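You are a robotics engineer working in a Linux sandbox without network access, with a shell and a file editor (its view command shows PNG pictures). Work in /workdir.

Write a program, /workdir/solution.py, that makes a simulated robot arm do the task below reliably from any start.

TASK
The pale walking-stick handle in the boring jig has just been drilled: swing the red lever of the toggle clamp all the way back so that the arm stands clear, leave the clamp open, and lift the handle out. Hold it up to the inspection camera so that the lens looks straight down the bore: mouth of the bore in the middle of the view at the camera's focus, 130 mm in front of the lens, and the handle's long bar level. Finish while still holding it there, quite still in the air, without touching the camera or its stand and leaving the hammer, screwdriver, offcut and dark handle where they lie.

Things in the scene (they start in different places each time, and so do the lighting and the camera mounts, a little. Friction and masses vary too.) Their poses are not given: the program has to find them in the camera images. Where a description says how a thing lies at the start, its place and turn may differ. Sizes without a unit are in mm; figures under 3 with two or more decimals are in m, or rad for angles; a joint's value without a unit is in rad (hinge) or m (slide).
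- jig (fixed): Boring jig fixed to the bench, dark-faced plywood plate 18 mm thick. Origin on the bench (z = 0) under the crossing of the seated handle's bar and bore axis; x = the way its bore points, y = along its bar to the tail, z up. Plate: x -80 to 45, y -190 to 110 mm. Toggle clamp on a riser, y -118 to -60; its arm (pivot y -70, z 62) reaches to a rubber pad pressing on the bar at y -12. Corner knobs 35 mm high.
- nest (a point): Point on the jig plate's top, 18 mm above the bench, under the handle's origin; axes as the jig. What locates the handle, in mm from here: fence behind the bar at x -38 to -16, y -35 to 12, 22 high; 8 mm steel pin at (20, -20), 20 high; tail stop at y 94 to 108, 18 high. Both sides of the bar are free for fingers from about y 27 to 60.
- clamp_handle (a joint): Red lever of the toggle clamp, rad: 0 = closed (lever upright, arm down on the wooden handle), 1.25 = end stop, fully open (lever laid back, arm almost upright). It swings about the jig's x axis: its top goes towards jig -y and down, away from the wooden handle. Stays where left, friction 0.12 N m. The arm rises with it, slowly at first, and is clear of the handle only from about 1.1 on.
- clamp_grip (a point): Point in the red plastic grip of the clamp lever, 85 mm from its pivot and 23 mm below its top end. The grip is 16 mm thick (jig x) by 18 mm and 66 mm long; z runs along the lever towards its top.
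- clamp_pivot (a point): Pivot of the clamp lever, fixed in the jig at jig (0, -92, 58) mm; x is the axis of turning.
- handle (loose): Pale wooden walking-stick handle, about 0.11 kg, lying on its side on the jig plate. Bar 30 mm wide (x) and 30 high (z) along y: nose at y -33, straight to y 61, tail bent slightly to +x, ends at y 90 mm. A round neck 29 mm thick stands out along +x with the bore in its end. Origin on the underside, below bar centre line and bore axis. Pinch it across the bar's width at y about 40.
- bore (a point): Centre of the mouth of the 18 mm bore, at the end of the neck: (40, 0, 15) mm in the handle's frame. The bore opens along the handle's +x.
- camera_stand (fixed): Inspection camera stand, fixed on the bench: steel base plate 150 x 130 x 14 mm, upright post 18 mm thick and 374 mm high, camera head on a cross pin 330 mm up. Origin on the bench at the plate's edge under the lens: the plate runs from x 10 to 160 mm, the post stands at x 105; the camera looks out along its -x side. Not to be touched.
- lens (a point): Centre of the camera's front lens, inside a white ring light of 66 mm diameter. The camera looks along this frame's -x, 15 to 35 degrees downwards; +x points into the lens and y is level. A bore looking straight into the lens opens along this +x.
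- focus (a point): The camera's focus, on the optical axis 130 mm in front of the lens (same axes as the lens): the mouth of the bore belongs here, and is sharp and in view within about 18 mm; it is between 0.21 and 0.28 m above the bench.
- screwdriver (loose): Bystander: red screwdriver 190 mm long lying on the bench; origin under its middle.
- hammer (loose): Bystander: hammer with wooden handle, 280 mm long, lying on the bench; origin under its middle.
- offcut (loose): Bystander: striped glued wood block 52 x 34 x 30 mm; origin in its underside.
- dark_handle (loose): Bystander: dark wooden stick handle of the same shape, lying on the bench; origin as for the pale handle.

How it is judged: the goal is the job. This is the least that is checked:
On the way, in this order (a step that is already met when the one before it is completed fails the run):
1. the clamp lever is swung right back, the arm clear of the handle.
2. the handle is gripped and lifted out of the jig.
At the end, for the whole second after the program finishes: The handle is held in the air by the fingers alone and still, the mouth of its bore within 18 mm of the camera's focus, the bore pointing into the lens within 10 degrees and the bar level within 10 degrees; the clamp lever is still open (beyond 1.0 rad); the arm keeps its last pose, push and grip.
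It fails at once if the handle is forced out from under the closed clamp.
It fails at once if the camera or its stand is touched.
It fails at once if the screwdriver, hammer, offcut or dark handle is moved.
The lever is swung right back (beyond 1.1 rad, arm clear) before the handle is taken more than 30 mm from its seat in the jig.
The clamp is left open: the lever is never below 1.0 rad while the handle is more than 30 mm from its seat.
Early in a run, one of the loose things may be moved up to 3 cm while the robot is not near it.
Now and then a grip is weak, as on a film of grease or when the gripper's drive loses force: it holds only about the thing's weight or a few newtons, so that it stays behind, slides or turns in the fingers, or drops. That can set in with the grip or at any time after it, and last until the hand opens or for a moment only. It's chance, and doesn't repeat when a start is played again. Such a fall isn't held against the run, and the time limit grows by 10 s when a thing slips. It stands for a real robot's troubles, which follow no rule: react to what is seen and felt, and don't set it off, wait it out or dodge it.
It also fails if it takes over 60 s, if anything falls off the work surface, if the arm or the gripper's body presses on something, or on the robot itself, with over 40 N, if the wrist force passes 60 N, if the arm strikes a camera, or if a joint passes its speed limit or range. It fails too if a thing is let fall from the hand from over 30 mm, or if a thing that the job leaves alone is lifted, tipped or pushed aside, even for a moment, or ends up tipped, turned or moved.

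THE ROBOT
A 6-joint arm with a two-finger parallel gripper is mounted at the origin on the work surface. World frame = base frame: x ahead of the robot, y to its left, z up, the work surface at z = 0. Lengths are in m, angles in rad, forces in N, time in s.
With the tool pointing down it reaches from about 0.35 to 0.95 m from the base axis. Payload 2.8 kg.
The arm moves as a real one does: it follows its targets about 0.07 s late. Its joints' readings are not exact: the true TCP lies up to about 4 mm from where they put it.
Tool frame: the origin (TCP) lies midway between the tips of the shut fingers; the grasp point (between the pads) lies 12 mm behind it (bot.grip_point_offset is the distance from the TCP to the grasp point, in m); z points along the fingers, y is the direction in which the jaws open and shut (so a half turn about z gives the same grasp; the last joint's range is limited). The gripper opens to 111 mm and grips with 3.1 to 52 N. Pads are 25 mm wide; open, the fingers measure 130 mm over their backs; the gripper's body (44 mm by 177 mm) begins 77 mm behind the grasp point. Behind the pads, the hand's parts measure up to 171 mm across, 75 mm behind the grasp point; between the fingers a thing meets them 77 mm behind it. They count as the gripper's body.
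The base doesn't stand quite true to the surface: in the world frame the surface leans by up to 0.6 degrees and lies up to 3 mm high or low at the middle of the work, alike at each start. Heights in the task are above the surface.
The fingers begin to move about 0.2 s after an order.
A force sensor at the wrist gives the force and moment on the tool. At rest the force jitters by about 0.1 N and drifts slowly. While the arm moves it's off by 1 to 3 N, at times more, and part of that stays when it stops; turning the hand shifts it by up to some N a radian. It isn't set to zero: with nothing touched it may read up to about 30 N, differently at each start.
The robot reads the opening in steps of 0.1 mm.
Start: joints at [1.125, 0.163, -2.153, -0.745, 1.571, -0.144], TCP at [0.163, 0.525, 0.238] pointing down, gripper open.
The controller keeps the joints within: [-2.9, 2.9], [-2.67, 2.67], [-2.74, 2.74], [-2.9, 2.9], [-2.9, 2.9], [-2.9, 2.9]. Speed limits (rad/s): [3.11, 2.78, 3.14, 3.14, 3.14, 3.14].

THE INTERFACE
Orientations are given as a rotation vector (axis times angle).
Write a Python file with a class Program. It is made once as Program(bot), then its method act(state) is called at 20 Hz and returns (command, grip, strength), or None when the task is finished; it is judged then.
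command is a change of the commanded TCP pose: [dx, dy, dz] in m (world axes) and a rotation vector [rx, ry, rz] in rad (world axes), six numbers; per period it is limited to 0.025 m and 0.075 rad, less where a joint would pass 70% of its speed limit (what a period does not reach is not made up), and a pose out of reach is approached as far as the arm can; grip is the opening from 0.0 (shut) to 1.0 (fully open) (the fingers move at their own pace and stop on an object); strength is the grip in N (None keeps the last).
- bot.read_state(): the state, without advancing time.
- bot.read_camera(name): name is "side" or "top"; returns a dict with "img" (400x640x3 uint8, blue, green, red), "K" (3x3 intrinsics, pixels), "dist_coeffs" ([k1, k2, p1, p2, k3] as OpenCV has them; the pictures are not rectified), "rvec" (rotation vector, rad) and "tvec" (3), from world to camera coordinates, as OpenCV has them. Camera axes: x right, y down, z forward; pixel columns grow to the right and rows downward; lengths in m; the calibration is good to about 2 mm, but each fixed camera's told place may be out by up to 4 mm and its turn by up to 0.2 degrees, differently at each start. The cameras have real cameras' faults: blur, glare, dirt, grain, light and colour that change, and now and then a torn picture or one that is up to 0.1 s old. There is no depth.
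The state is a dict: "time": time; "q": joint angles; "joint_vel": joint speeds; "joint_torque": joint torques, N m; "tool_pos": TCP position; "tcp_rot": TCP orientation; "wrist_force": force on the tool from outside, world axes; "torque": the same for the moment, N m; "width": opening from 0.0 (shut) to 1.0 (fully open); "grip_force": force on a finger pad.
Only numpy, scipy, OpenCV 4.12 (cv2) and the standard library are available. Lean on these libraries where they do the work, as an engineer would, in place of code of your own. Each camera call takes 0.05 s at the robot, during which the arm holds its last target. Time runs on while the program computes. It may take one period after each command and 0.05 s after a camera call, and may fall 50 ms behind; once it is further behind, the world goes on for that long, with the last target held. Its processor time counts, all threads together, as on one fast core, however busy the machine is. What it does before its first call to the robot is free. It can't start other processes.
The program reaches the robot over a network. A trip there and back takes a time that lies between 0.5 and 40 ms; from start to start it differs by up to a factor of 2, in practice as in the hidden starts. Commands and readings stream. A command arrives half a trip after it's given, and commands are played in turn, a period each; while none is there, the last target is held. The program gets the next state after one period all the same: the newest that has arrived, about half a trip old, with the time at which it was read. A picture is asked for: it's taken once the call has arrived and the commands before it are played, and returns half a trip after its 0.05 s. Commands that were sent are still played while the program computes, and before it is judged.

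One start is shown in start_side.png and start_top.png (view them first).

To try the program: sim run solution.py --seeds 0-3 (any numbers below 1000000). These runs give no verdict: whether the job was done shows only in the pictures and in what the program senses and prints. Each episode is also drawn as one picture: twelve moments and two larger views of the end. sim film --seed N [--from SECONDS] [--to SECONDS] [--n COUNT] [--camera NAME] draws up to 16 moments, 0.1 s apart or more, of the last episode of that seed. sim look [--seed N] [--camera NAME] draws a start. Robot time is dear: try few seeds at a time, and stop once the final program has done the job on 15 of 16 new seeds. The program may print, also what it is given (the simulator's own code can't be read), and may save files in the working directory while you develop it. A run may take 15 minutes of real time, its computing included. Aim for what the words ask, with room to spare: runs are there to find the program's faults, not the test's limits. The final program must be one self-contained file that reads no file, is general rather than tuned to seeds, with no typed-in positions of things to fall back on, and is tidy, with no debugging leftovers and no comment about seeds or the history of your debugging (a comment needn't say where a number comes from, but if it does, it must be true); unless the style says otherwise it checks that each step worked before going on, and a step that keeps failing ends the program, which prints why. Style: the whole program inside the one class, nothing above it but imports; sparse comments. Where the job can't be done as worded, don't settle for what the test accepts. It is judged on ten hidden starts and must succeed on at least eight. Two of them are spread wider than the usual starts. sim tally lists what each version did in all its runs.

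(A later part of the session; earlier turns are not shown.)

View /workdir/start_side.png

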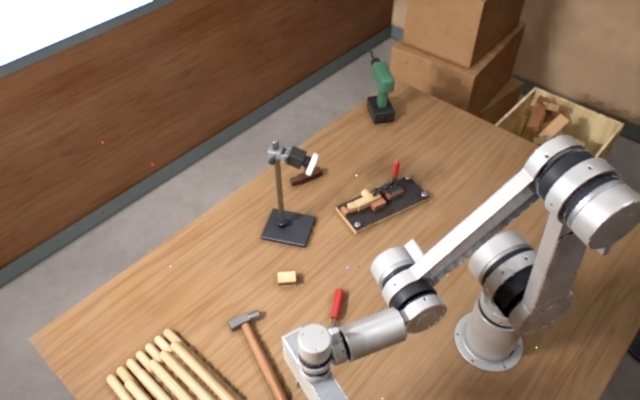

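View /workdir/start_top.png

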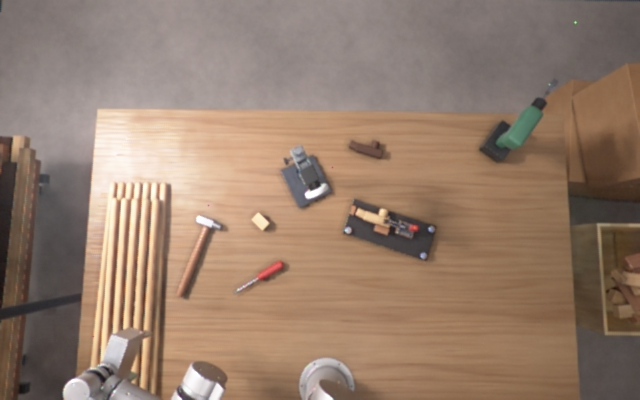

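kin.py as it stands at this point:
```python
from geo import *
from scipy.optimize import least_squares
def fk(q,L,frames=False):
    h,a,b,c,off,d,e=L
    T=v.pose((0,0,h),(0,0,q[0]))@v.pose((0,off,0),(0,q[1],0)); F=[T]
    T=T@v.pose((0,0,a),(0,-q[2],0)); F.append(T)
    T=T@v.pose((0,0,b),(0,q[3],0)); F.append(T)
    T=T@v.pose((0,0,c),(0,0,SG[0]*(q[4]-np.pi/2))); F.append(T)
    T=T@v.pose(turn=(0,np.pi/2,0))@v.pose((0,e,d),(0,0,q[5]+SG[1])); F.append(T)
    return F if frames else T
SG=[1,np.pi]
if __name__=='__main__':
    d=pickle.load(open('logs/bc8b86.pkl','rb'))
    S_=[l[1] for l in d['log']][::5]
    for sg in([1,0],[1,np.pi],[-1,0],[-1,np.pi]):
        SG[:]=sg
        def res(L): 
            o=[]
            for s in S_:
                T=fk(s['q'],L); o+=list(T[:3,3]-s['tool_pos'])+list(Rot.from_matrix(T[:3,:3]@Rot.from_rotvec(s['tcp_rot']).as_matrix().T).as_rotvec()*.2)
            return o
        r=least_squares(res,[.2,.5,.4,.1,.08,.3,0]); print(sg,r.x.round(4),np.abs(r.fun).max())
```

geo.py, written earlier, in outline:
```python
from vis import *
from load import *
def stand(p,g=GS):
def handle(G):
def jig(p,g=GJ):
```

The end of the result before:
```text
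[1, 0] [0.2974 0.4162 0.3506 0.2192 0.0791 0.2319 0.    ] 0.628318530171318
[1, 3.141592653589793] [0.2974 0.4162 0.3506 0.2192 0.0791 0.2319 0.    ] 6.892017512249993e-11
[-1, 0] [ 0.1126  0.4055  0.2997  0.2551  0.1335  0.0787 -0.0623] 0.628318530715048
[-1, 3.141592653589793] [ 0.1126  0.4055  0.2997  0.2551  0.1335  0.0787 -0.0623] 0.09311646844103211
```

```bash
cd /workdir; cat > reach.py <<'E'
from kin import *
L=[0.2974,0.4162,0.3506,0.2192,0.0791,0.2319,0]
np.set_printoptions(precision=2,suppress=True)
def ik(T,q0):
    r=least_squares(lambda q:np.r_[fk(q,L)[:3,3]-T[:3,3],Rot.from_matrix(fk(q,L)[:3,:3]@T[:3,:3].T).as_rotvec()],q0); return r.x
G=v.pose((0,.037,.009),(0,0,-np.pi/2))@v.pose(turn=(np.pi,0,0))
res=pickle.load(open('res.pkl','rb'))
for ps in [r[1] for r in res]+[(.58,.1,0,0,.26),(.58,.1,0,0,.6),(.58,.1,0,.5,.26),(.58,.3,0,-.2,.6),(.55,.2,0,.5,.26)]:
    F=v.pose(ps[:3],(0,0,ps[3]))@v.pose((.067,0,.33),(0,-ps[4],0))@v.pose((-.206,0,0))
    o=[ik(F@v.pose((-.04-b,0,-.015))@G,[.4,.5,-2.3,-1.7,1.5,2]) for b in(0,.04)]
    print(np.array(ps),o[0],o[1])
for r in(.35,.38,.42):
  for z in(.03,.15,.25): print(r,z,ik(v.pose((r,0,z))@G,[.0,.5,-2.3,-1.2,1.5,1.5]))
E
python3 reach.py
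```

```text
[ 0.68  0.21 -0.   -0.09  0.6 ] [ 0.42  0.71 -2.32 -1.99  1.29  2.01] [ 0.45  0.78 -2.39 -2.12  1.27  2.04]
[0.66 0.2  0.   0.25 0.37] [ 0.21  0.26 -2.51 -1.57  1.59  1.53] [ 0.21  0.28 -2.62 -1.7   1.59  1.53]
[ 0.72  0.13  0.   -0.    0.46] [ 0.19  0.48 -2.38 -1.75  1.49  1.74] [ 0.21  0.52 -2.49 -1.89  1.48  1.76]
[0.72 0.18 0.   0.24 0.46] [ 0.17  0.49 -2.39 -1.77  1.6   1.51] [ 0.17  0.53 -2.5  -1.92  1.6   1.51]
[0.7  0.11 0.   0.21 0.45] [ 0.02  0.44 -2.48 -1.79  1.65  1.4 ] [ 0.01  0.49 -2.59 -1.95  1.66  1.38]
[ 0.65  0.17 -0.    0.05  0.39] [ 0.26  0.29 -2.53 -1.62  1.49  1.77] [ 0.28  0.31 -2.63 -1.75  1.48  1.79]
[0.67 0.19 0.   0.46 0.42] [ 0.08  0.33 -2.53 -1.67  1.72  1.23] [ 0.05  0.36 -2.64 -1.81  1.73  1.2 ]
[0.67 0.14 0.   0.08 0.4 ] [ 0.19  0.33 -2.52 -1.68  1.53  1.67] [ 0.2   0.37 -2.63 -1.83  1.53  1.68]
[0.59 0.28 0.   0.07 0.39] [ 0.55  0.27 -2.5  -1.55  1.4   2.01] [ 0.59  0.28 -2.59 -1.65  1.38  2.05]
[ 0.66  0.2  -0.   -0.04  0.31] [ 0.37  0.22 -2.36 -1.28  1.45  1.96] [ 0.4   0.19 -2.45 -1.35  1.44  1.99]
[ 0.63  0.16 -0.    0.12  0.51] [ 0.23  0.56 -2.63 -2.13  1.52  1.66] [ 0.24  0.7  -2.73 -2.36  1.51  1.67]
[0.67 0.29 0.   0.24 0.49] [ 0.41  0.55 -2.37 -1.84  1.49  1.72] [ 0.42  0.6  -2.47 -1.98  1.49  1.73]
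[0.7  0.21 0.   0.27 0.3 ] [ 0.21  0.22 -2.34 -1.28  1.59  1.51] [ 0.21  0.18 -2.46 -1.36  1.59  1.51]
[ 0.76  0.14 -0.    0.44  0.34] [-0.02  0.32 -2.28 -1.33  1.72  1.14] [-0.05  0.29 -2.39 -1.42  1.73  1.11]
[ 0.64  0.11  0.   -0.04  0.49] [ 0.2   0.5  -2.6  -2.01  1.46  1.78] [ 0.22  0.6  -2.7  -2.2   1.45  1.8 ]
[0.6  0.21 0.   0.45 0.42] [ 0.15  0.3  -2.69 -1.82  1.69  1.29] [ 0.11  0.38 -2.81 -2.02  1.71  1.26]
[0.66 0.11 0.   0.35 0.35] [-0.04  0.15 -2.56 -1.47  1.7   1.2 ] [-0.08  0.14 -2.67 -1.57  1.71  1.17]
[0.68 0.14 0.   0.29 0.37] [ 0.07  0.25 -2.51 -1.56  1.65  1.36] [ 0.05  0.26 -2.62 -1.68  1.66  1.34]
[ 0.68  0.16 -0.    0.38  0.52] [ 0.04  0.57 -2.55 -2.04  1.74  1.27] [ 0.01  0.67 -2.65 -2.24  1.75  1.25]
[0.62 0.32 0.   0.2  0.43] [ 0.53  0.41 -2.43 -1.68  1.43  1.87] [ 0.55  0.44 -2.53 -1.81  1.42  1.9 ]
[0.65 0.23 0.   0.08 0.42] [ 0.38  0.38 -2.45 -1.66  1.45  1.84] [ 0.4   0.4  -2.55 -1.78  1.44  1.86]
[ 0.67  0.24 -0.    0.33  0.53] [ 0.26  0.61 -2.49 -2.05  1.61  1.5 ] [ 0.25  0.7  -2.58 -2.24  1.61  1.5 ]
[ 0.67  0.16 -0.   -0.05  0.46] [ 0.29  0.44 -2.47 -1.78  1.42  1.89] [ 0.32  0.49 -2.57 -1.92  1.41  1.91]
[0.67 0.09 0.   0.13 0.33] [ 0.05  0.15 -2.52 -1.43  1.6   1.5 ] [ 0.04  0.14 -2.64 -1.53  1.6   1.49]
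[0.58 0.1  0.   0.   0.26] [ 0.16 -0.13 -2.63 -1.19  1.53  1.73] [ 0.18 -0.2  -2.73 -1.21  1.52  1.74]
[0.58 0.1  0.   0.   0.6 ] [ 0.18  0.88 -2.76 -2.66  1.47  1.72] [ 0.2   1.13 -2.82 -2.97  1.46  1.73]
[0.58 0.1  0.   0.5  0.26] [-0.16 -0.22 -2.64 -1.06  1.73  0.93] [-0.23 -0.32 -2.73 -1.03  1.74  0.86]
[ 0.58  0.3   0.   -0.2   0.6 ] [ 0.71  0.61 -2.35 -1.79  1.11  2.39] [ 0.77  0.66 -2.4  -1.87  1.09  2.44]
[0.55 0.2  0.   0.5  0.26] [ 0.13 -0.22 -2.67 -1.13  1.66  1.21] [ 0.08 -0.32 -2.77 -1.11  1.68  1.17]
0.35 0.03 [-0.12  0.89 -2.86 -2.18  1.57  1.45]
0.35 0.15 [-0.12 -0.03 -2.77 -1.17  1.57  1.45]
0.35 0.25 [-0.12 -0.43 -2.56 -0.55  1.57  1.45]
0.38 0.03 [-0.11  0.78 -2.77 -1.98  1.57  1.46]
0.38 0.15 [-0.11  0.04 -2.7  -1.17  1.57  1.46]
0.38 0.25 [-0.11 -0.33 -2.51 -0.61  1.57  1.46]
0.42 0.03 [-0.1   0.71 -2.65 -1.79  1.57  1.47]
0.42 0.15 [-0.1   0.12 -2.6  -1.15  1.57  1.47]
0.42 0.25 [-0.1  -0.2  -2.43 -0.66  1.57  1.47]
```

```bash
cd /workdir; export OMP_NUM_THREADS=1 OPENBLAS_NUM_THREADS=1; cat > geofit2.py <<'E'
from geo import *
from multiprocessing import Pool
np.set_printoptions(precision=1,suppress=True,linewidth=180)
res=pickle.load(open('res.pkl','rb'))
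def st(p):
    fixed=v.join(S('base',(10,160),(-65,65),(0,14),top='base'),S('post',(96,114),(-9,9),(14,315),2),S('alu',(96,114),(-9,9),(345,374),2),S('black',(92,118),(-13,13),(14,22),2),
      S('alu',(86,124),(-17,17),(315,345)),S('alu',(62,86),(-17,17),(320,340)),S('black',(96,114),(33,43),(321,339),1),S('black',(78,86),(-11,11),(340,341)))
    head=v.join(S('body',(-42,2),(-20,20),(-19,19)),S('black',(-62,-42),(-16,16),(-16,16),0),S('ring',(-77,-62),(-32,32),(-32,32),0),S('black',(-77.5,-77),(-15,15),(-15,15),0))
    return v.place(v.join(fixed,v.place(head,v.pose((p[5],0,p[6]),(0,-p[4],0)))),v.pose(p[:3],(0,0,p[3])))
def one(i):
    d=load(i); views=[v.view(d[n]) for n in('top','side')]; keep=[]
    x,s=v.fit(views,st,np.r_[res[i][1],.067,.33],[.0015,.0015,.002,.015,.03,.0015,.0015],[.05,.05,.003,1,1,.1,.1],blurs=(1.5,1,.6,.6,.6,.5,.5,.5),keep=keep)
    y,s=v.fit(views,lambda p:st(np.r_[p,.067,.33]),res[i][1],[.0015,.0015,.002,.015,.03],[.05,.05,.003,1,1],blurs=(1.5,1,.6,.6,.6,.5,.5,.5))
    return x,y,keep
r=Pool(4).map(one,range(24))
a=np.array([x[0] for x in r]); b=np.array([x[1] for x in r]); o=np.argsort(b[:,4])
print('tied',np.degrees(b[o,4]));print('free',np.degrees(a[o,4])); print('pin x',a[o,5]*1e3); print('pin z',a[o,6]*1e3)
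f=lambda x,px,pz:(v.pose(x[:3],(0,0,x[3]))@v.pose((px,0,pz),(0,-x[4],0))@[-.206,0,0,1])[:3]
D=np.array([f(x,x[5],x[6])-f(y,.067,.33) for x,y in zip(a,b)])*1e3; print(D.mean(0),D.std(0),np.degrees(a[:,4]-b[:,4]).mean())
T=[]
for i in(0,16,22,19):
    im,m=r[i][2][1]; T.append(np.vstack([im[:55,:70],m[:55,:70],128+2*(im-m)[:55,:70]]))
cv2.imwrite('z.png',np.clip(cv2.resize(np.hstack(T),None,fx=6,fy=6,interpolation=cv2.INTER_CUBIC),0,255).astype(np.uint8))
E
python3 geofit2.py
```

View /workdir/z.png

```text
tied [14.9 15.  15.3 16.  17.1 17.4 17.9 19.  19.3 19.4 20.4 21.2 22.2 22.6 23.5 23.7 23.8 24.4 25.4 26.6 26.9 28.3 32.9 33.4]
free [17.7 15.8 16.  16.2 16.4 18.1 17.2 21.7 18.3 21.7 19.3 20.4 25.2 23.4 23.6 23.  23.1 24.7 28.3 27.8 25.7 32.8 31.9 34.2]
pin x [67.2 68.1 66.7 65.1 64.9 66.2 65.  70.  65.8 66.2 64.9 65.9 68.5 66.2 66.8 65.2 65.5 64.7 67.3 65.  65.5 66.8 67.  64.9]
pin z [334.2 330.3 331.6 332.8 332.  332.4 332.4 330.2 330.9 333.5 331.7 330.  332.  332.1 330.4 331.  331.4 333.3 332.  333.6 330.1 333.7 328.8 333.3]
[ 0.3  0.8 -0.6] [2.5 0.6 4.3] 0.6490213156601369
```

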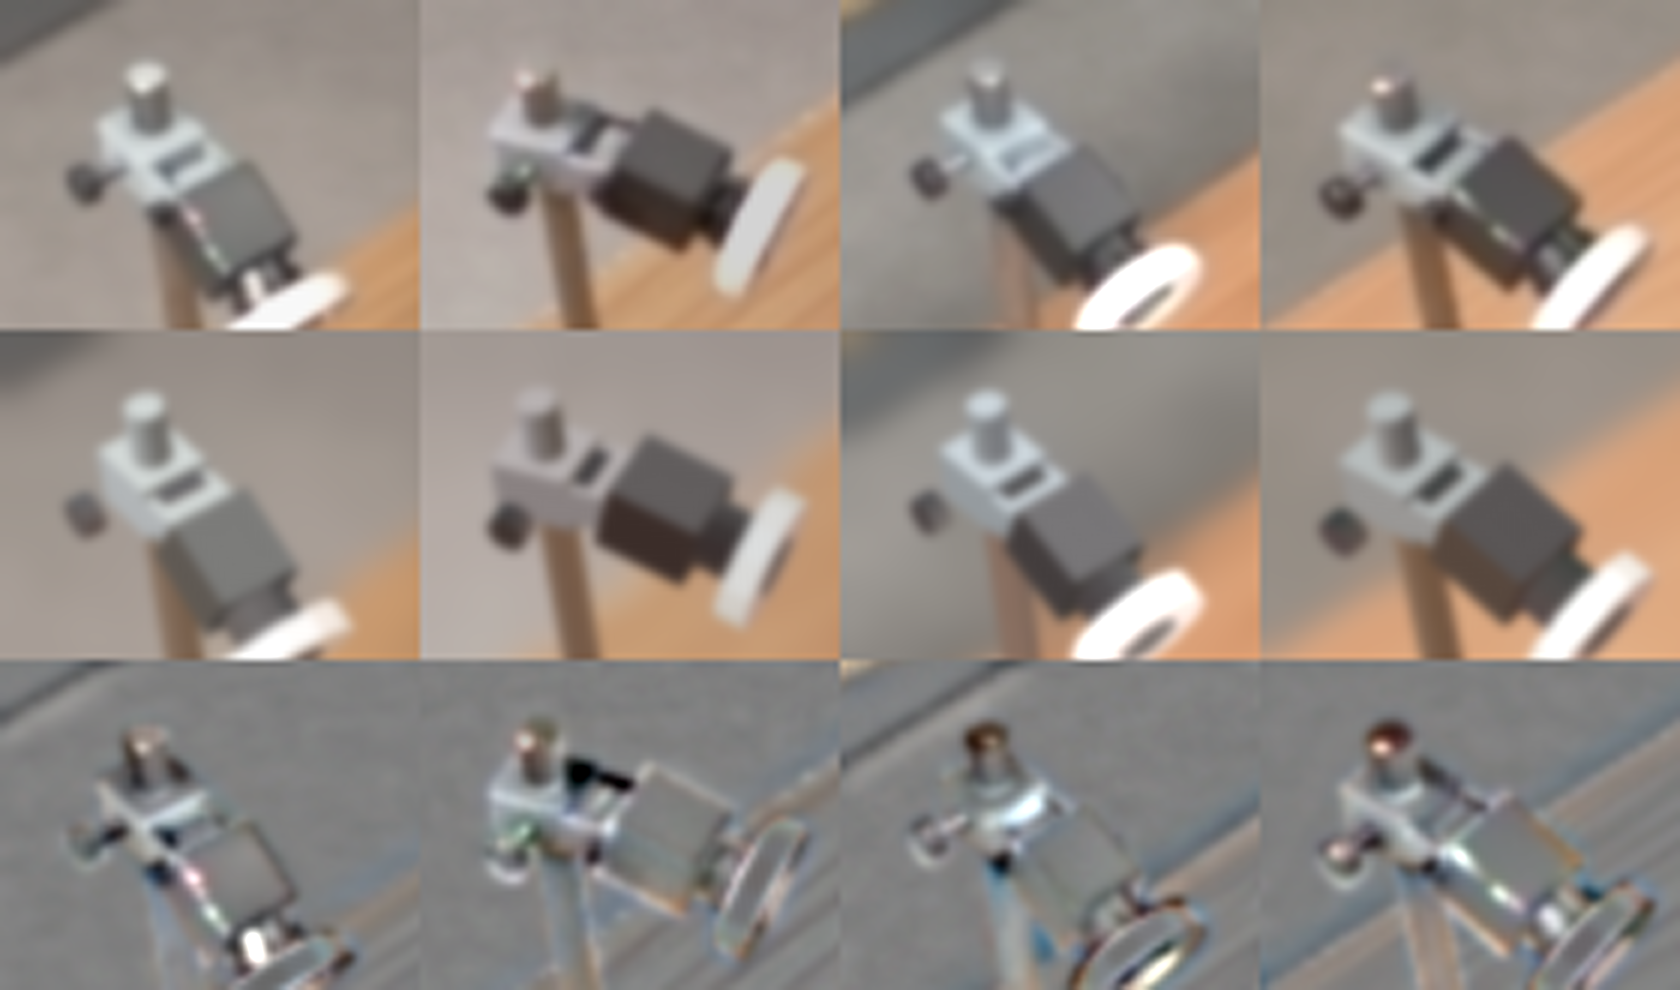

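```bash
cd /workdir; cat > solution.py <<'E'
import itertools

import cv2
import numpy as np
from scipy import sparse
from scipy.spatial.distance import cdist
from scipy.spatial.transform import Rotation


class Program:
    """Opens the toggle clamp, lifts the handle out and shows its bore to the inspection camera.

    Things are located by fitting small solid models to both pictures. Poses are 4x4 matrices;
    the handle's frame is put on the crossing of its bar's centre line and its bore axis.
    """

    class Failed(Exception):
        pass

    class Slipped(Exception):
        pass

    PAINT = dict(plate=(75, 72, 75), ply=(95, 140, 180), pale=(130, 190, 235), block=(85, 120, 180),
                 red=(60, 55, 210), steel=(175, 170, 170), clamp=(85, 80, 85), base=(80, 72, 70),
                 post=(85, 105, 125), alu=(175, 170, 165), body=(68, 70, 72), black=(35, 33, 35),
                 ring=(245, 245, 250), hand=(200, 198, 200), arm=(215, 213, 215), finger=(85, 105, 110))
    # Solids: paint, then x, y and z ranges in mm, then for a cylinder its axis.
    JIG = [("plate", (-80, 45), (-190, 110), (0, 18)),
           ("steel", (-75, -55), (-185, -165), (22, 33), 2), ("steel", (20, 40), (-185, -165), (22, 33), 2),
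           ("steel", (-75, -55), (85, 105), (22, 33), 2), ("clamp", (16, 24), (-24, -16), (18, 38), 2),
           ("block", (-38, -16), (-35, 12), (18, 40)), ("block", (-11, 21), (94, 108), (18, 36)),
           ("block", (-22, 22), (-118, -60), (18, 38)), ("clamp", (-19, 19), (-114, -64), (38, 42))]
    CLAMP_ARM = [("clamp", (-6, 6), (-5, 65), (-5, 5))]
    LEVER = [("clamp", (-5, 5), (-6, 6), (-10, 42)), ("red", (-8, 8), (-9, 9), (42, 108), 2)]
    BAR = [("pale", (-15, 15), (-33, 14), (-15, 15)), ("pale", (-15, 15), (14, 61), (-15, 15)),
           ("pale", (15, 40), (-14.5, 14.5), (-14.5, 14.5), 0)]
    TAIL = [("pale", (-13, 13), (0, 29), (-14, 14))]
    STAND = [("base", (10, 160), (-65, 65), (0, 14)), ("black", (92, 118), (-13, 13), (14, 22), 2),
             ("post", (96, 114), (-9, 9), (14, 315), 2), ("alu", (96, 114), (-9, 9), (345, 374), 2),
             ("alu", (86, 124), (-17, 17), (315, 345)), ("alu", (62, 86), (-17, 17), (320, 340)),
             ("black", (96, 114), (33, 43), (321, 339), 1)]
    HEAD = [("body", (-42, 2), (-20, 20), (-19, 19)), ("black", (-62, -42), (-16, 16), (-16, 16), 0),
            ("ring", (-77, -62), (-32, 32), (-32, 32), 0), ("black", (-77.5, -77), (-15, 15), (-15, 15), 0)]
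    HAND = [("hand", (-22, 22), (-88.5, 88.5), (-160, -89)),
            ("finger", (-12.5, 12.5), (15, 24), (-89, 0)), ("finger", (-12.5, 12.5), (-24, -15), (-89, 0))]
    WRIST = [("arm", (160, 200), (-28, 28), (-28, 28), 0)]
    SUB = 4

    HEAD_PIN, PIN_TO_FOCUS = (0.0665, 0, 0.330), 0.206
    BORE = (0.040, 0, 0)
    JAWS, BAR_WIDTH = 0.111, 0.030
    GRASP_Y, GRASP_DEPTH, GRIP = 0.037, 0.006, 45.0
    SHOULDER, UPPER_ARM, FOREARM, LINK, OFFSET, TOOL = 0.2974, 0.4162, 0.3506, 0.2192, 0.0791, 0.2319
    LIMITS = np.array([2.9, 2.67, 2.74, 2.9, 2.9, 2.9]) - 0.02
    CELL, MAP_CORNER, MAP_SIZE = 0.005, np.array([0.15, -0.75]), (190, 300)

    def __init__(self, bot):
        cv2.setNumThreads(1)
        self.bot = bot
        self.opening, self.strength, self.holding = self.JAWS, 20.0, False
        self.colours = np.array(list(self.PAINT.values()), float)
        self.parts = {name: self.join(*(self.solid(*s) for s in getattr(self, name)))
                      for name in ("JIG", "CLAMP_ARM", "LEVER", "BAR", "TAIL", "STAND", "HEAD", "HAND", "WRIST")}
        self.handle = self.join(self.parts["BAR"], self.place("TAIL", self.pose((0, 0.061, 0), (0, 0, -0.16))))
        self.down = self.pose(turn=(np.pi, 0, 0))
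        self.script = self.job()

    def act(self, state):
        self.state = state
        try:
            return next(self.script), self.opening / self.JAWS, self.strength
        except StopIteration:
            return None
        except self.Failed as why:
            print(f"Stopped: {why}.")
            return None

    # The job

    def job(self):
        self.target, self.q = self.tool(), np.array(self.state["q"])
        home = self.target
        self.survey()
        yield from self.open_clamp()
        handle = self.jig @ self.pose((0, 0, 0.033))
        for attempt in range(5):
            try:
                if attempt:
                    handle = yield from self.recover(home)
                yield from self.pick(handle)
                yield from self.present()
                return
            except self.Slipped as why:
                print(f"At {self.state['time']:.1f} s {why}.")
                self.holding = False
        raise self.Failed("the handle keeps slipping")

    def survey(self):
        for _ in range(3):
            views = self.look(3)
            jig, _, jig_match = self.find_fixture(views, self.jig_model, self.JIG[0], [], [], [])
            stand, shifts, stand_match = self.find_fixture(views, self.stand_model, self.STAND[0],
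                                                           [0.44], [0.03], [0.3])
            if min(jig_match, stand_match) > 0.4:
                break
        else:
            raise self.Failed("the jig or the camera stand cannot be found")
        self.first_views, self.shifts = views, shifts
        self.jig_fit, self.stand_fit = jig, stand
        self.jig, self.stand = self.upright(jig), self.upright(stand)
        head = self.stand @ self.pose(self.HEAD_PIN, (0, -np.clip(stand[4], *np.radians([15, 35])), 0))
        self.focus = head @ self.pose((-self.PIN_TO_FOCUS, 0, 0))
        self.keep_off = np.vstack([self.box_points(self.STAND, self.stand), self.box_points(self.HEAD, head)])

    def lever_pose(self, angle, gap=0.0):
        """Pose of the shut fingers with their lower edge on the front of the lever's grip."""
        edge = self.pose((0, -0.092, 0.058), (angle, 0, 0)) @ (0, 0.009 + gap, 0.085, 1)
        return self.jig @ self.pose(edge[:3] + (0, 0.0095, 0)) @ self.down

    def open_clamp(self):
        angle = 0.0
        for _ in range(3):
            self.opening, self.strength = 0.0, 20.0
            start = self.lever_pose(angle, 0.014)
            yield from self.travel(self.raised(start, 0.06))
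            yield from self.line(start, 0.15)
            yield from self.wait(0.2)
            rest = self.force()
            yield from self.line(self.lever_pose(angle), 0.06)
            stopped = False
            while angle < 1.4 and not stopped:
                angle += np.interp(angle, (0.9, 1.12), (0.035, 0.004))
                yield from self.step(self.lever_pose(angle))
                stopped = np.linalg.norm(self.force() - rest) > (5 if angle > 1.12 else 20)
            yield from self.step(self.lever_pose(angle, 0.004))
            yield from self.line(self.raised(self.target, 0.02), 0.15)
            self.backdrop = self.look(2)
            yield from self.line(self.at_height(0.19), 0.25)
            self.opening = 0.056
            yield from self.travel(self.at_height(0.17, self.grasp(self.jig @ self.pose((0, 0, 0.033)))))
            seen = self.lever_angle()
            if (stopped and angle > 1.12 and seen > 0.95) or seen > 1.2:
                return
            angle = np.clip(seen - 0.15, 0, 0.9)
        raise self.Failed("the clamp does not open")

    def pick(self, handle):
        grasp = self.grasp(handle)
        seated = np.linalg.norm((np.linalg.inv(self.jig) @ handle)[:3, 3] - (0, 0, 0.033)) < 0.008
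        above = grasp @ self.pose((0, 0, -0.04))
        self.opening = 0.056 if seated else 0.050
        yield from self.travel(self.at_height(max(0.11, above[2, 3]), above))
        yield from self.line(above, 0.2)
        if (yield from self.line(grasp, 0.06 if seated else 0.02, guard=6)):
            yield from self.line(self.raised(self.tool(), 0.003), 0.05)
        yield from self.wait(0.15)
        yield from self.pinch()
        self.in_hand = np.linalg.inv(self.tool()) @ handle
        self.in_hand = self.centred(self.in_hand)
        self.holding = True
        yield from self.line(self.raised(self.target, 0.04), 0.1)
        away = self.pose(self.jig[:3, 1] * (0.015 if seated else 0))
        yield from self.line(away @ self.at_height(0.15), 0.25)

    @staticmethod
    def centred(in_hand):
        """The pads square the bar up and centre it between them."""
        x = np.array([0, np.sign(in_hand[1, 0]), 0])
        y = in_hand[:3, 1] * (1, 0, 1)
        y /= np.linalg.norm(y)
        out = np.eye(4)
        out[:3] = np.c_[x, y, np.cross(x, y), in_hand[:3, 3] * (1, 0, 1)]
        return out

    def pinch(self):
        """Closes gently, yields sideways until both pads lie on the bar, then grips firmly."""
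        rest = self.force()
        self.opening, self.strength = 0.0, 8.0
        yield from self.wait(0.7)
        for _ in range(4):
            axis = self.target[:3, 1]
            push = (self.force() - rest) @ axis
            if abs(push) < 3:
                break
            give = np.clip((self.width() - self.BAR_WIDTH) / 2, 0.0005, 0.004)
            yield from self.line(self.pose(np.sign(push) * give * axis) @ self.target, 0.03)
            yield from self.wait(0.25)
        if abs(self.width() - self.BAR_WIDTH) < 0.005:
            self.strength = self.GRIP
            yield from self.wait(0.4)
        if abs(self.width() - self.BAR_WIDTH) > 0.003:
            raise self.Slipped("the fingers did not close on the bar")
        if self.state["grip_force"] < self.GRIP / 2:
            raise self.Slipped("the grip did not build up")

    def present(self):
        for _ in range(3):
            yield from self.travel(self.showing(self.in_hand))
            yield from self.wait(0.3)
            seen = self.handle_in_hand()
            yield from self.wait(0.1)
            if seen is None:
                break
            shift, turn = self.difference(seen, self.in_hand)
            if shift < 0.007 and turn < np.radians(5):
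                shift, turn = self.difference(self.tool() @ seen, self.tool() @ self.in_hand)
                return
            self.in_hand = seen
            if abs(seen[2, 1]) > np.sin(np.radians(30)):
                break
        yield from self.set_down()
        raise self.Slipped("the handle had moved in the fingers and was laid down")

    def showing(self, in_hand):
        """Tool pose that puts the bore at the focus, whichever face of the handle is up."""
        roll = np.pi * (in_hand[2, 2] > 0)
        return self.focus @ self.pose(np.negative(self.BORE), (roll, 0, 0)) @ np.linalg.inv(in_hand)

    def difference(self, a, b):
        bore = np.r_[self.BORE, 1]
        return np.linalg.norm((a - b) @ bore), Rotation.from_matrix(a[:3, :3].T @ b[:3, :3]).magnitude()

    def set_down(self):
        """Lays the handle on free bench, dragging it tail first so that a hanging bar swings level."""
        yaw = np.arctan2(self.target[1, 0], self.target[0, 0])
        end = self.pose((*self.free_spot(), 0.011), (0, 0, yaw)) @ self.down
        tailwards = end[:3, 0] * np.sign(self.in_hand[0, 1])

        def arc(a):
            return self.pose(0.08 * (tailwards * (np.cos(a) - 1) + (0, 0, np.sin(a)))) @ end

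        yield from self.travel(self.raised(arc(np.pi / 2), 0.05))
        yield from self.line(arc(np.pi / 2), 0.15)
        self.strength = 10.0
        rest = self.force()
        for a in np.pi / 2 * np.linspace(1, 0, 36) ** 1.5:
            yield from self.step(arc(a))
            if np.linalg.norm(self.force() - rest) > 25:
                break
        yield from self.wait(0.2)

    def recover(self, home):
        """Lets go, clears the cameras' view and finds the handle, toppling it if it is not lying flat."""
        for _ in range(3):
            self.opening = max(self.width() + 0.02, 0.05)
            yield from self.wait(0.5)
            yield from self.line(self.at_height(max(self.target[2, 3], 0.14)), 0.2)
            yield from self.travel(home)
            handle = self.find_handle()
            if abs(handle[2, 2]) > 0.7:
                return handle
            yield from self.topple(handle)
        raise self.Failed("the handle does not lie so that it can be shown")

    def topple(self, handle):
        """Sweeps the shut fingertips through the top of a handle that rests on a narrow side."""
        top = handle @ (0.032 if handle[2, 0] > 0 else -0.008, 0, 0, 1)
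        side = handle[:2, 2] / np.linalg.norm(handle[:2, 2])
        side *= -np.sign(side @ (self.stand[:2, 3] - top[:2]))
        yaw = (np.arctan2(side[1], side[0]) + np.pi / 2) % np.pi - np.pi / 2
        start, end = (self.pose((*(top[:2] + d * side), top[2] - 0.003), (0, 0, yaw)) @ self.down
                      for d in (-0.042, 0.012))
        self.opening = 0.0
        yield from self.travel(self.at_height(0.12, start))
        yield from self.line(start, 0.12)
        yield from self.line(end, 0.06, guard=10)
        yield from self.line(self.at_height(0.12), 0.2)

    def grasp(self, handle):
        """Pose across the bar that keeps the fingertips off the jig and the last joint within its range."""
        up = self.pose(turn=(0, np.pi * (handle[2, 2] < 0), 0))
        options = []
        for y in (self.GRASP_Y, 0.045, 0.052):
            tool = handle @ up @ self.pose((0, y, -self.GRASP_DEPTH), (0, 0, -np.pi / 2)) @ self.down
            tips = self.box_points([("finger", (-15, 15), ys, (0, 0)) for ys in ((22, 37), (-37, -22))],
                                   np.linalg.inv(self.jig) @ tool, 5) * 1000
            floor = np.zeros(len(tips))
            for _, xs, ys, zs, *_ in self.JIG:
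                over = (tips[:, 0] > xs[0]) & (tips[:, 0] < xs[1]) & (tips[:, 1] > ys[0]) & (tips[:, 1] < ys[1])
                floor[over] = np.maximum(floor[over], zs[1])
            lift = max(0, np.max(floor + 6 - tips[:, 2])) / 1000
            options.append((lift + 0.1 * y, tool @ self.pose((0, 0, -lift))))
        tool = min(options, key=lambda o: o[0])[1]

        def twist(t):
            return max(abs(self.inverse(p)[5]) for p in (t, self.showing(np.linalg.inv(t) @ handle)))

        return min((tool, tool @ self.pose(turn=(0, 0, np.pi))), key=twist)

    # Motion

    def tool(self):
        return self.pose(self.state["tool_pos"], self.state["tcp_rot"])

    def force(self):
        return np.array(self.state["wrist_force"])

    def width(self):
        return self.state["width"] * self.JAWS

    def raised(self, pose, dz):
        return self.pose((0, 0, dz)) @ pose

    def at_height(self, z, pose=None):
        pose = self.target if pose is None else pose
        return self.raised(pose, z - pose[2, 3])

    def step(self, pose):
        turn = Rotation.from_matrix(pose[:3, :3] @ self.target[:3, :3].T).as_rotvec()
        change, self.target = np.r_[pose[:3, 3] - self.target[:3, 3], turn], pose
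        yield change
        if self.holding and self.width() < self.BAR_WIDTH - 0.008:
            raise self.Slipped("the handle left the fingers")

    def wait(self, seconds):
        for _ in range(round(seconds * 20)):
            yield from self.step(self.target)

    @staticmethod
    def ramp(seconds):
        return 0.5 - 0.5 * np.cos(np.linspace(0, np.pi, int(seconds * 10 * np.pi) + 5)[1:])

    def line(self, goal, speed, guard=np.inf):
        """Straight move. Backs off and returns True if the wrist force changes by more than guard."""
        start, rest = self.target, self.force()
        shift = goal[:3, 3] - start[:3, 3]
        turn = Rotation.from_matrix(start[:3, :3].T @ goal[:3, :3]).as_rotvec()
        for u in self.ramp(max(np.linalg.norm(shift) / speed, np.linalg.norm(turn))):
            yield from self.step(self.pose(u * shift) @ start @ self.pose(turn=u * turn))
            if np.linalg.norm(self.force() - rest) > guard:
                back = self.tool()[:3, 3] - 0.002 * shift / np.linalg.norm(shift) - self.target[:3, 3]
                yield from self.step(self.pose(back) @ self.target)
                return True
        return False

    def travel(self, goal):
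        """Free move in joint space, bowed towards the base where that is needed to clear the stand."""
        for _ in range(2):
            a, b = self.inverse(self.target), self.inverse(goal)
            if np.any(abs(b) > self.LIMITS + 0.08):
                raise self.Failed("a pose is out of the arm's reach")
            b = np.clip(b, -self.LIMITS, self.LIMITS)

            def path(u, bow):
                q = a + np.outer(u, b - a) + np.outer(4 * u * (1 - u), bow * np.array([0, -1, -0.5, 0.5, 0, 0]))
                return [self.forward(x)[-1] for x in np.clip(q, -self.LIMITS - 0.02, self.LIMITS + 0.02)]

            samples = np.linspace(0, 1, 16)
            bows = (0, 0.15, 0.3, 0.5, 0.7)
            room = [np.array([self.clearance(p) for p in path(samples, bow)]) for bow in bows]
            enough = min(0.06, room[0][0] - 0.003, room[0][-1] - 0.003)
            best = int(np.argmax([min(r.min(), enough) for r in room]))
            if room[best].min() < 0.02:
                raise self.Failed("the hand would come too near the camera stand")
            poses = path(samples, bows[best])
            pace = [max(np.linalg.norm(p[:3, 3] - r[:3, 3]) / 0.4,
                        Rotation.from_matrix(p[:3, :3] @ r[:3, :3].T).magnitude() / 1.3)
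                    for p, r in zip(poses, poses[1:])]
            seconds = max(15 * max(pace), (abs(b - a).max() + 4 * bows[best]) / 1.6)
            for pose in path(self.ramp(seconds), bows[best]):
                yield from self.step(pose)
            for _ in range(15):
                yield from self.wait(0.05)
                shift, turn = self.difference(self.tool(), self.target)
                if shift < 0.004 and turn < 0.02:
                    return
            self.target = self.tool()
        raise self.Failed("the arm does not reach its target")

    def clearance(self, tool):
        hand = self.box_points([("hand", (-25, 25), (-90, 90), (-165, -89)), ("arm", (-35, 35), (-35, 35), (-270, -165)),
                                ("finger", (-13, 13), (-35, 35), (-89, 0))], tool, 30)
        if self.holding:
            hand = np.vstack([hand, self.box_points([("pale", (-15, 40), (-33, 90), (0, 0))], tool @ self.in_hand, 30)])
        return cdist(hand, self.keep_off).min()

    def forward(self, q):
        """Poses of the last link, the wrist and the tool."""
        t = self.pose((0, 0, self.SHOULDER), (0, 0, q[0])) @ self.pose((0, self.OFFSET, 0), (0, q[1], 0))
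        link = t @ self.pose((0, 0, self.UPPER_ARM), (0, -q[2], 0)) @ self.pose((0, 0, self.FOREARM), (0, q[3], 0))
        wrist = link @ self.pose((0, 0, self.LINK), (0, 0, q[4] - np.pi / 2))
        return link, wrist, wrist @ self.pose((self.TOOL, 0, 0), (0, np.pi / 2, 0)) @ self.pose(turn=(0, 0, q[5] + np.pi))

    def inverse(self, tool):
        wrist = tool[:3, 3] - self.TOOL * tool[:3, 2]
        reach = np.sqrt(max(wrist[:2] @ wrist[:2] - self.OFFSET ** 2, 1e-6))
        q1 = np.arctan2(wrist[1], wrist[0]) - np.arctan2(self.OFFSET, reach)
        axis = self.pose(turn=(0, 0, -q1))[:3, :3] @ tool[:3, 2]
        pitch = np.arctan2(-axis[2], axis[0])
        x, z = reach - self.LINK * np.sin(pitch), wrist[2] - self.SHOULDER - self.LINK * np.cos(pitch)
        a, b = self.UPPER_ARM, self.FOREARM
        bend = np.arccos(np.clip((x * x + z * z - a * a - b * b) / (2 * a * b), -1, 1))
        q2 = np.arctan2(x, z) - np.arctan2(b * np.sin(bend), a + b * np.cos(bend))
        q = np.array([q1, q2, -bend, pitch - q2 - bend, np.pi / 2 + np.arcsin(axis[1]), 0])
        rest = self.forward(q)[-1][:3, :3].T @ tool[:3, :3]
        q[5] = np.arctan2(rest[1, 0], rest[0, 0])
        return q

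    # Models. A mesh is (corners, normal, centre of its solid, paint), one row for each face.

    @staticmethod
    def pose(xyz=(0, 0, 0), turn=(0, 0, 0)):
        out = np.eye(4)
        out[:3, :3], out[:3, 3] = cv2.Rodrigues(np.array(turn, float))[0], xyz
        return out

    def upright(self, p):
        return self.pose(p[:3], (0, 0, p[3]))

    @staticmethod
    def box_points(solids, pose, spacing=15):
        grids = [np.meshgrid(*(np.linspace(lo, hi, int(np.ceil((hi - lo) / spacing)) + 1) for lo, hi in s[1:4]))
                 for s in solids]
        return np.hstack([np.reshape(g, (3, -1)) for g in grids]).T / 1000 @ pose[:3, :3].T + pose[:3, 3]

    def solid(self, paint, x, y, z, axis=None):
        lo, hi = np.array([x, y, z], float).T / 1000
        sides, radius, axis = (4, 2 ** 0.5, 2) if axis is None else (12, 1.02, axis)
        a = (np.arange(sides) + 0.5) * 2 * np.pi / sides
        low, high = (np.c_[radius * np.cos(a), radius * np.sin(a), np.full(sides, end)] for end in (-1, 1))
        faces = [low[::-1], high] + [np.array([low[i - 1], low[i], high[i], high[i - 1]]) for i in range(sides)]
        faces = np.array([f[np.minimum(np.arange(12), len(f) - 1)] for f in faces])
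        faces = np.roll(faces, axis + 1, axis=2) * (hi - lo) / 2 + (hi + lo) / 2
        normals = np.cross(faces[:, 1] - faces[:, 0], faces[:, 2] - faces[:, 1])
        centres = np.tile((hi + lo) / 2, (len(faces), 1))
        paints = np.full(len(faces), list(self.PAINT).index(paint))
        if paint in ("plate", "base"):
            centres[:, 2] -= 0.5  # drawn before all that stands on it
        if paint == "plate":
            paints[2:] = list(self.PAINT).index("ply")
        return faces, normals / np.linalg.norm(normals, axis=1, keepdims=True), centres, paints

    @staticmethod
    def join(*meshes):
        return tuple(np.concatenate(column) for column in zip(*meshes))

    def place(self, mesh, pose):
        faces, normals, centres, paints = self.parts[mesh] if isinstance(mesh, str) else mesh
        turn, shift = pose[:3, :3].T, pose[:3, 3]
        return faces @ turn + shift, normals @ turn, centres @ turn + shift, paints

    def jig_model(self, p, lever=0.0):
        return self.place(self.join(self.parts["JIG"], self.place(self.handle, self.pose((0, 0, 0.033))),
                                    self.place("LEVER", self.pose((0, -0.092, 0.058), (lever, 0, 0))),
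                                    self.place("CLAMP_ARM", self.pose((0, -0.07, 0.062), (0.9 * lever ** 2, 0, 0)))),
                          self.upright(p))

    def stand_model(self, p):
        head = self.place("HEAD", self.pose(self.HEAD_PIN, (0, -p[4], 0)))
        return self.place(self.join(self.parts["STAND"], head), self.upright(p))

    # Vision

    def look(self, count):
        views = []
        for name in ("top", "side"):
            frames = [self.bot.read_camera(name) for _ in range(count)]
            k = np.array(frames[0]["K"], float)
            img = np.median([f["img"] for f in frames], axis=0).astype(np.float32)
            img = cv2.undistort(img, k, np.array(frames[0]["dist_coeffs"], float))
            img *= 150 / np.median(img[130:300:3, 200:440:3].mean(axis=2))
            pose = self.pose(np.ravel(frames[0]["tvec"]), np.ravel(frames[0]["rvec"]))
            views.append(dict(img=img, P=k @ pose[:3], eye=np.linalg.inv(pose)[:3, 3]))
        self.state = self.bot.read_state()
        return views

    @staticmethod
    def project(view, points):
        h = points @ view["P"][:, :3].T + view["P"][:, 3]
        return h[..., :2] / h[..., 2:]

    def crop(self, view, points, margin=9):
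        uv = self.project(view, points).reshape(-1, 2)
        lo = np.clip(uv.min(0) - margin, 0, (624, 384)).astype(int)
        hi = np.clip(uv.max(0) + margin + 1, lo + 16, (640, 400)).astype(int)
        out = {key: view[key][lo[1]:hi[1], lo[0]:hi[0]] for key in ("img", "empty") if key in view}
        return dict(out, eye=view["eye"], P=np.array([[1, 0, -lo[0]], [0, 1, -lo[1]], [0, 0, 1]]) @ view["P"])

    def raster(self, view, mesh, shift=(0, 0)):
        """Supersampled picture of face numbers, 0 where there is none."""
        faces, normals, centres, _ = mesh
        front = np.flatnonzero(np.einsum("ij,ij->i", view["eye"] - faces[:, 0], normals) > 0)
        front = front[np.argsort(-np.linalg.norm(centres[front] - view["eye"], axis=1))]
        uv = (self.project(view, faces[front]) + shift + 0.5) * self.SUB - 0.5
        ids = np.zeros(np.multiply(view["img"].shape[:2], self.SUB), np.uint8)
        for i, corners in zip(front.tolist(), np.round(uv * 16).astype(np.int32)):
            cv2.fillConvexPoly(ids, corners, i + 1, cv2.LINE_8, 4)
        return ids

    def shade(self, mesh):
        return self.colours[mesh[3]] * (0.8 + 0.2 * mesh[1][:, 2:])

    @staticmethod
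    def paint(ids, colours, back, blur):
        table = np.zeros((256, 1, 4), np.uint8)
        table[1:len(colours) + 1, 0] = np.c_[np.clip(colours / 2, 0, 255).round(), np.full(len(colours), 255)]
        img = cv2.resize(cv2.LUT(cv2.merge([ids] * 4), table), back.shape[1::-1], interpolation=cv2.INTER_AREA)
        img = cv2.GaussianBlur(img.astype(np.float32), (0, 0), blur)
        return 2 * img[..., :3] + back * (1 - img[..., 3:] / 255)

    @staticmethod
    def surround(view, ids):
        """What lies behind the model, and a mask of the pixels on and around it."""
        img = view["img"] + 10
        empty = view["empty"] + 10 if "empty" in view else 1
        cover = cv2.resize(np.float32(ids > 0), img.shape[1::-1], interpolation=cv2.INTER_AREA)
        cover = np.uint8(cover > 0)
        free = 1 - np.float32(cv2.dilate(cover, np.ones((3, 3))))
        sums = np.dstack([img / empty * free[..., None], free])
        sums = cv2.GaussianBlur(sums, (0, 0), 2.5) + 0.003 * cv2.blur(sums, (31, 31)) + 1e-6 * sums.mean(axis=(0, 1))
        return empty * sums[..., :3] / (sums[..., 3:] + 1e-12) - 10, cv2.dilate(cover, np.ones((7, 7))) > 0

    def match(self, views, mesh):
        """Correlation between the detail of the pictures and of the drawn model."""
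        scores = []
        for view in views:
            view = self.crop(view, mesh[0])
            ids = self.raster(view, mesh)
            back, near = self.surround(view, ids)
            a, b = ((cv2.GaussianBlur(x, (0, 0), 1) - cv2.GaussianBlur(x, (0, 0), 4))[near].ravel()
                    for x in (view["img"], self.paint(ids, self.shade(mesh), back, 0.8)))
            scores.append(a @ b / np.sqrt((a @ a) * (b @ b) + 1e-9))
        return np.mean(scores)

    def equations(self, view, meshes, shift, blur):
        """Robust normal equations for the model's parameters and the picture's shift, with the colours eliminated."""
        mesh = meshes[0]
        view = self.crop(view, mesh[0])
        ids = self.raster(view, mesh, shift)
        back, near = self.surround(view, ids)
        img, blur = cv2.GaussianBlur(view["img"], (0, 0), blur), np.hypot(blur, 0.7)
        (h, w), n = near.shape, self.SUB ** 2
        paints, which = np.unique(mesh[3], return_inverse=True)
        basis = np.eye(len(paints))[which][:, :, None] * np.c_[np.ones(len(which)), mesh[1] / 2][:, None]
        basis = basis.reshape(len(which), -1).astype(np.float32)
        faces = ids.reshape(h, self.SUB, w, self.SUB).transpose(0, 2, 1, 3).ravel()
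        cover = sparse.csr_matrix((np.full(faces.size, 1 / n, np.float32), faces, np.arange(h * w + 1) * n),
                                  (h * w, len(basis) + 1))
        tints = cv2.GaussianBlur((cover @ np.pad(basis, ((1, 0), (0, 0)))).reshape(h, w, -1), (0, 0), blur)[near]
        error = (img - self.paint(ids, self.shade(mesh), back, blur))[near]
        weight = np.ones((len(error), 1), np.float32)
        for _ in range(3):
            solve = np.linalg.inv((tints * weight).T @ tints + 0.5 * np.eye(basis.shape[1])) @ (tints * weight).T
            residual = error - tints @ (solve @ error)
            square = (residual ** 2).sum(1, keepdims=True)
            noise = np.median(square) + 30
            weight = 1 / (1 + square / (6 * noise))
        colours = self.shade(mesh) + basis @ (solve @ error)
        drawn = [self.paint(self.raster(view, m, shift), colours, back, blur) for m in meshes]
        slopes = [(a - b) / 2 for a, b in zip(drawn[1::2], drawn[2::2])]
        slopes = np.stack([s[near] for s in slopes + [-g for g in np.gradient(drawn[0], axis=(1, 0))]], -1)
        unexplained = slopes - (tints @ (solve @ slopes.reshape(len(error), -1))).reshape(slopes.shape)
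        # Neighbouring pixels err together, so each counts for little against the priors.
        weighted = (slopes * weight[..., None]).reshape(-1, slopes.shape[2]) / (400 * noise)
        return weighted.T @ unexplained.reshape(weighted.shape), weighted.T @ residual.ravel()

    def fit(self, views, model, start, step, spread, slack=1.0, blurs=(2, 1.5, 1, 0.6, 0.6, 0.5)):
        """Gauss-Newton fit of model(p); each picture may shift by about slack pixels for its calibration error."""
        n, extra = len(start), 2 * len(views)
        step, start = np.r_[step, np.ones(extra)], np.r_[start, np.zeros(extra)]
        prior = (step / np.r_[spread, np.full(extra, slack)]) ** 2
        x = start.copy()
        for blur in blurs:
            meshes = [model(x[:n])] + [model(x[:n] + sign * d) for d in np.diag(step[:n]) for sign in (1, -1)]
            lhs, rhs = np.diag(prior), prior * (start - x) / step
            for k, view in enumerate(views):
                rows = np.r_[:n, n + 2 * k, n + 2 * k + 1]
                a, b = self.equations(view, meshes, x[rows[n:]], blur)
                lhs[np.ix_(rows, rows)] += a
                rhs[rows] += b
            x += step * np.clip(np.linalg.solve(lhs, rhs), -4, 4)
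        return x[:n], x[n:].reshape(-1, 2)

    @staticmethod
    def shifted(views, shifts):
        return [dict(v, P=np.array([[1, 0, du], [0, 1, dv], [0, 0, 1]]) @ v["P"]) for v, (du, dv) in zip(views, shifts)]

    def plan_view(self, view, img, z):
        grid = np.array([[self.CELL, 0, self.MAP_CORNER[0]], [0, self.CELL, self.MAP_CORNER[1]], [0, 0, z], [0, 0, 1]])
        return cv2.warpPerspective(img, view["P"] @ grid, self.MAP_SIZE, borderMode=cv2.BORDER_REPLICATE,
                                   flags=cv2.INTER_LINEAR | cv2.WARP_INVERSE_MAP)

    def rectangles(self, plan, size, count):
        """Centres and yaws of the rectangles of a given size that stand out most in a plan view."""
        half = np.array(size) / 2
        r = int(np.hypot(*half) / self.CELL) + 6
        x, y = np.mgrid[-r:r + 1, -r:r + 1][::-1] * self.CELL
        yaws, scores = np.arange(0, np.pi, np.pi / 30), []
        for a in yaws:
            out = np.maximum(abs(x * np.cos(a) + y * np.sin(a)) - half[0], abs(y * np.cos(a) - x * np.sin(a)) - half[1])
            inside, outside = (out < 0) & (out > -0.025), (out > 0) & (out < 0.02)
            scores.append(cv2.filter2D(plan, -1, inside / inside.sum() - outside / outside.sum()))
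        scores = np.array(scores)
        best = scores.max(0)
        for _ in range(count):
            column, row = cv2.minMaxLoc(best)[3]
            yield self.MAP_CORNER + self.CELL * np.array([column, row]), yaws[scores[:, row, column].argmax()]
            cv2.circle(best, (column, row), int(half.min() / self.CELL), float(best.min()), -1)

    def find_fixture(self, views, model, plate, start, step, spread):
        """Finds a grey plate on the wooden bench and fits the whole model on it."""
        box = np.array(plate[1:]) / 1000
        grey = 0
        for view in views:
            plan = np.log(self.plan_view(view, view["img"], box[2, 1]) + 20) @ (0.6, 0, -1)
            plan -= cv2.blur(plan, (61, 61))
            grey += np.tanh(plan / np.sqrt(cv2.blur(plan ** 2, (61, 61)) + 0.001) / 1.5)
        guesses = [np.r_[centre - self.pose(turn=(0, 0, yaw))[:2, :2] @ box[:2].mean(1), 0, yaw, start]
                   for centre, side in self.rectangles(grey, np.ptp(box[:2], axis=1), 3)
                   for yaw in side + np.pi / 2 * np.arange(-2, 2)]
        guess = max(guesses, key=lambda p: self.match(views, model(p)))
        p, shifts = self.fit(views, model, guess, [0.0015, 0.0015, 0.002, 0.015, *step], [0.05, 0.05, 0.003, 1, *spread])
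        return p, shifts, self.match(self.shifted(views, shifts), model(p))

    def lever_angle(self):
        views = self.shifted(self.look(1), self.shifts)
        angles = np.arange(0, 1.3, 0.025)
        grip = np.array([(self.jig @ self.pose((0, -0.092, 0.058), (a, 0, 0)))[:3] @ np.array([(0, 0, r, 1) for r in np.linspace(0.045, 0.105, 9)]).T
                         for a in angles]).transpose(0, 2, 1)
        score = 0
        for view in views:
            b, g, r = cv2.split(np.log(cv2.GaussianBlur(view["img"], (0, 0), 1) + 20))
            red = r - 2 * g + b
            uv = np.float32(self.project(view, grip))
            score += np.clip(cv2.remap(red - np.median(red[130:300, 200:440]), uv, None, cv2.INTER_LINEAR), 0, None).mean(1)
        return angles[np.argmax(score)]

    def handle_in_hand(self):
        self.look(3)
        return self.in_hand

    def free_spot(self):
        raise NotImplementedError

    def find_handle(self):
        raise NotImplementedError
E
cat > dev.py <<'E'
import sys; sys.path.insert(0,'/workdir')
import solution, pickle, hashlib, numpy as np, os, json
np.set_printoptions(precision=4,suppress=True,linewidth=170)
class Bot:
    def __init__(s,b,o): s.b=b; s.o=o
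    def read_state(s): return s.b.read_state()
    def read_camera(s,n):
        f=s.b.read_camera(n)
        if s.o.f is None:
            h=hashlib.md5(np.asarray(f['tvec']).tobytes()).hexdigest()[:6]; k=0
            while os.path.exists(f'/workdir/logs/{h}_{k}.pkl'): k+=1
            s.o.f=open(f'/workdir/logs/{h}_{k}.pkl','wb'); print('log',f'{h}_{k}')
        s.o.rec('img',n,f); return f
class Base(solution.Program):
    f=None
    def __init__(s,bot): super().__init__(Bot(bot,s))
    def rec(s,*a):
        if s.f: pickle.dump(a,s.f); s.f.flush()
    def act(s,st):
        r=super().act(st); s.rec('st',st,s.target,s.opening,s.strength,s.holding); return r
    def snapshot(s,tag,*x): s.rec('call',tag,s.state,{k:getattr(s,k,None) for k in('in_hand','jig','stand','focus','shifts','jig_fit','stand_fit','target')},*x)
    def say(s,*a): print('%.1f'%s.state['time'],*a)
    def survey(s): s.snapshot('survey'); super().survey(); s.say('jig',s.jig_fit,'stand',s.stand_fit)
    def lever_angle(s): s.snapshot('lever'); a=super().lever_angle(); s.say('lever',a); return a
    def pinch(s):
        t=s.target[:3,3].copy(); yield from super().pinch(); s.say('pinched, moved',(s.target[:3,3]-t)*1e3,s.width())
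    def handle_in_hand(s):
        s.snapshot('hand',getattr(s,'truth',None)); r=super().handle_in_hand()
        s.say('in hand',None if r is None else np.array(s.difference(r,s.in_hand))*(1e3,57.3)); return r
    def find_handle(s):
        s.snapshot('find'); r=super().find_handle(); s.say('found',r[:3,3],r[:3,0],r[:3,2]); return r
E
cat > d2.py <<'E'
import sys; sys.path.insert(0,'/workdir')
import dev
class Program(dev.Base): pass
E
sim run d2.py --seeds 1-4
```

```text
seed 1: ran (22.75 s, 0.78 s of it while the program computed)
  peaks (forces smoothed over 0.04 s; joint_speed as a share of its limit): {'wrist_N': 13.83, 'joint_speed': 0.46}
  printed:
    log 6df7c8_0
    0.5 jig [ 0.5527 -0.023   0.0014  0.0938] stand [0.6622 0.1969 0.0016 0.2503 0.3192]
    14.0 lever 1.2750000000000001
    17.5 pinched, moved [0. 0. 0.] 0.029869763878875268
    21.3 in hand [0. 0.]
seed 2: ran (22.67 s, 0.82 s of it while the program computed)
  peaks (forces smoothed over 0.04 s; joint_speed as a share of its limit): {'wrist_N': 17.87, 'joint_speed': 0.33}
  printed:
    log b6d585_0
    0.5 jig [ 0.4222 -0.1161  0.0003 -0.2732] stand [ 0.7175  0.1336  0.0006 -0.0092  0.4081]
    14.0 lever 0.9500000000000001
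    17.5 pinched, moved [0. 0. 0.] 0.03042496395097332
    21.2 in hand [0. 0.]
seed 3: ran (23.53 s, 0.76 s of it while the program computed)
  peaks (forces smoothed over 0.04 s; joint_speed as a share of its limit): {'wrist_N': 14.69, 'joint_speed': 0.44}
  printed:
    log 5795ec_0
    0.5 jig [ 0.5424 -0.2229  0.0009  0.1864] stand [0.7183 0.1858 0.0009 0.2268 0.3971]
    14.5 lever 1.2750000000000001
    18.0 pinched, moved [0. 0. 0.] 0.02998080389329488
    22.1 in hand [0. 0.]
seed 4: stopped at 23.92 s: the program stopped with an error, or used up its computing time (23.92 s, 0.77 s of it while the program computed)
  peaks (forces smoothed over 0.04 s; joint_speed as a share of its limit): {'wrist_N': 10.7, 'joint_speed': 0.45}
  printed:
    Traceback (most recent call last):
      File "/workdir/dev.py", line 20, in act
        r=super().act(st); s.rec('st',st,s.target,s.opening,s.strength,s.holding); return r
      File "/workdir/solution.py", line 71, in act
        return next(self.script), self.opening / self.JAWS, self.strength
               ~~~~^^^^^^^^^^^^^
      File "/workdir/solution.py", line 89, in job
        handle = yield from self.recover(home)
                 ^^^^^^^^^^^^^^^^^^^^^^^^^^^^^
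      File "/workdir/solution.py", line 249, in recover
        handle = self.find_handle()
      File "/workdir/dev.py", line 31, in find_handle
        s.snapshot('find'); r=super().find_handle(); s.say('found',r[:3,3],r[:3,0],r[:3,2]); return r
                              ~~~~~~~~~~~~~~~~~~~^^
      File "/workdir/solution.py", line 636, in find_handle
        raise NotImplementedError
    NotImplementedError
    log f9b88b_0
    0.5 jig [ 0.5658 -0.2038 -0.001  -0.2065] stand [0.7064 0.1077 0.0002 0.2056 0.3944]
    14.4 lever 1.1
    At 17.9 s the grip did not build up.
seed 1 drawn, picture: /workdir/pics/film_32_1.png
seed 2 drawn, picture: /workdir/pics/film_32_2.png
seed 3 drawn, picture: /workdir/pics/film_32_3.png
seed 4 drawn, picture: /workdir/pics/film_32_4.png
4 run
```

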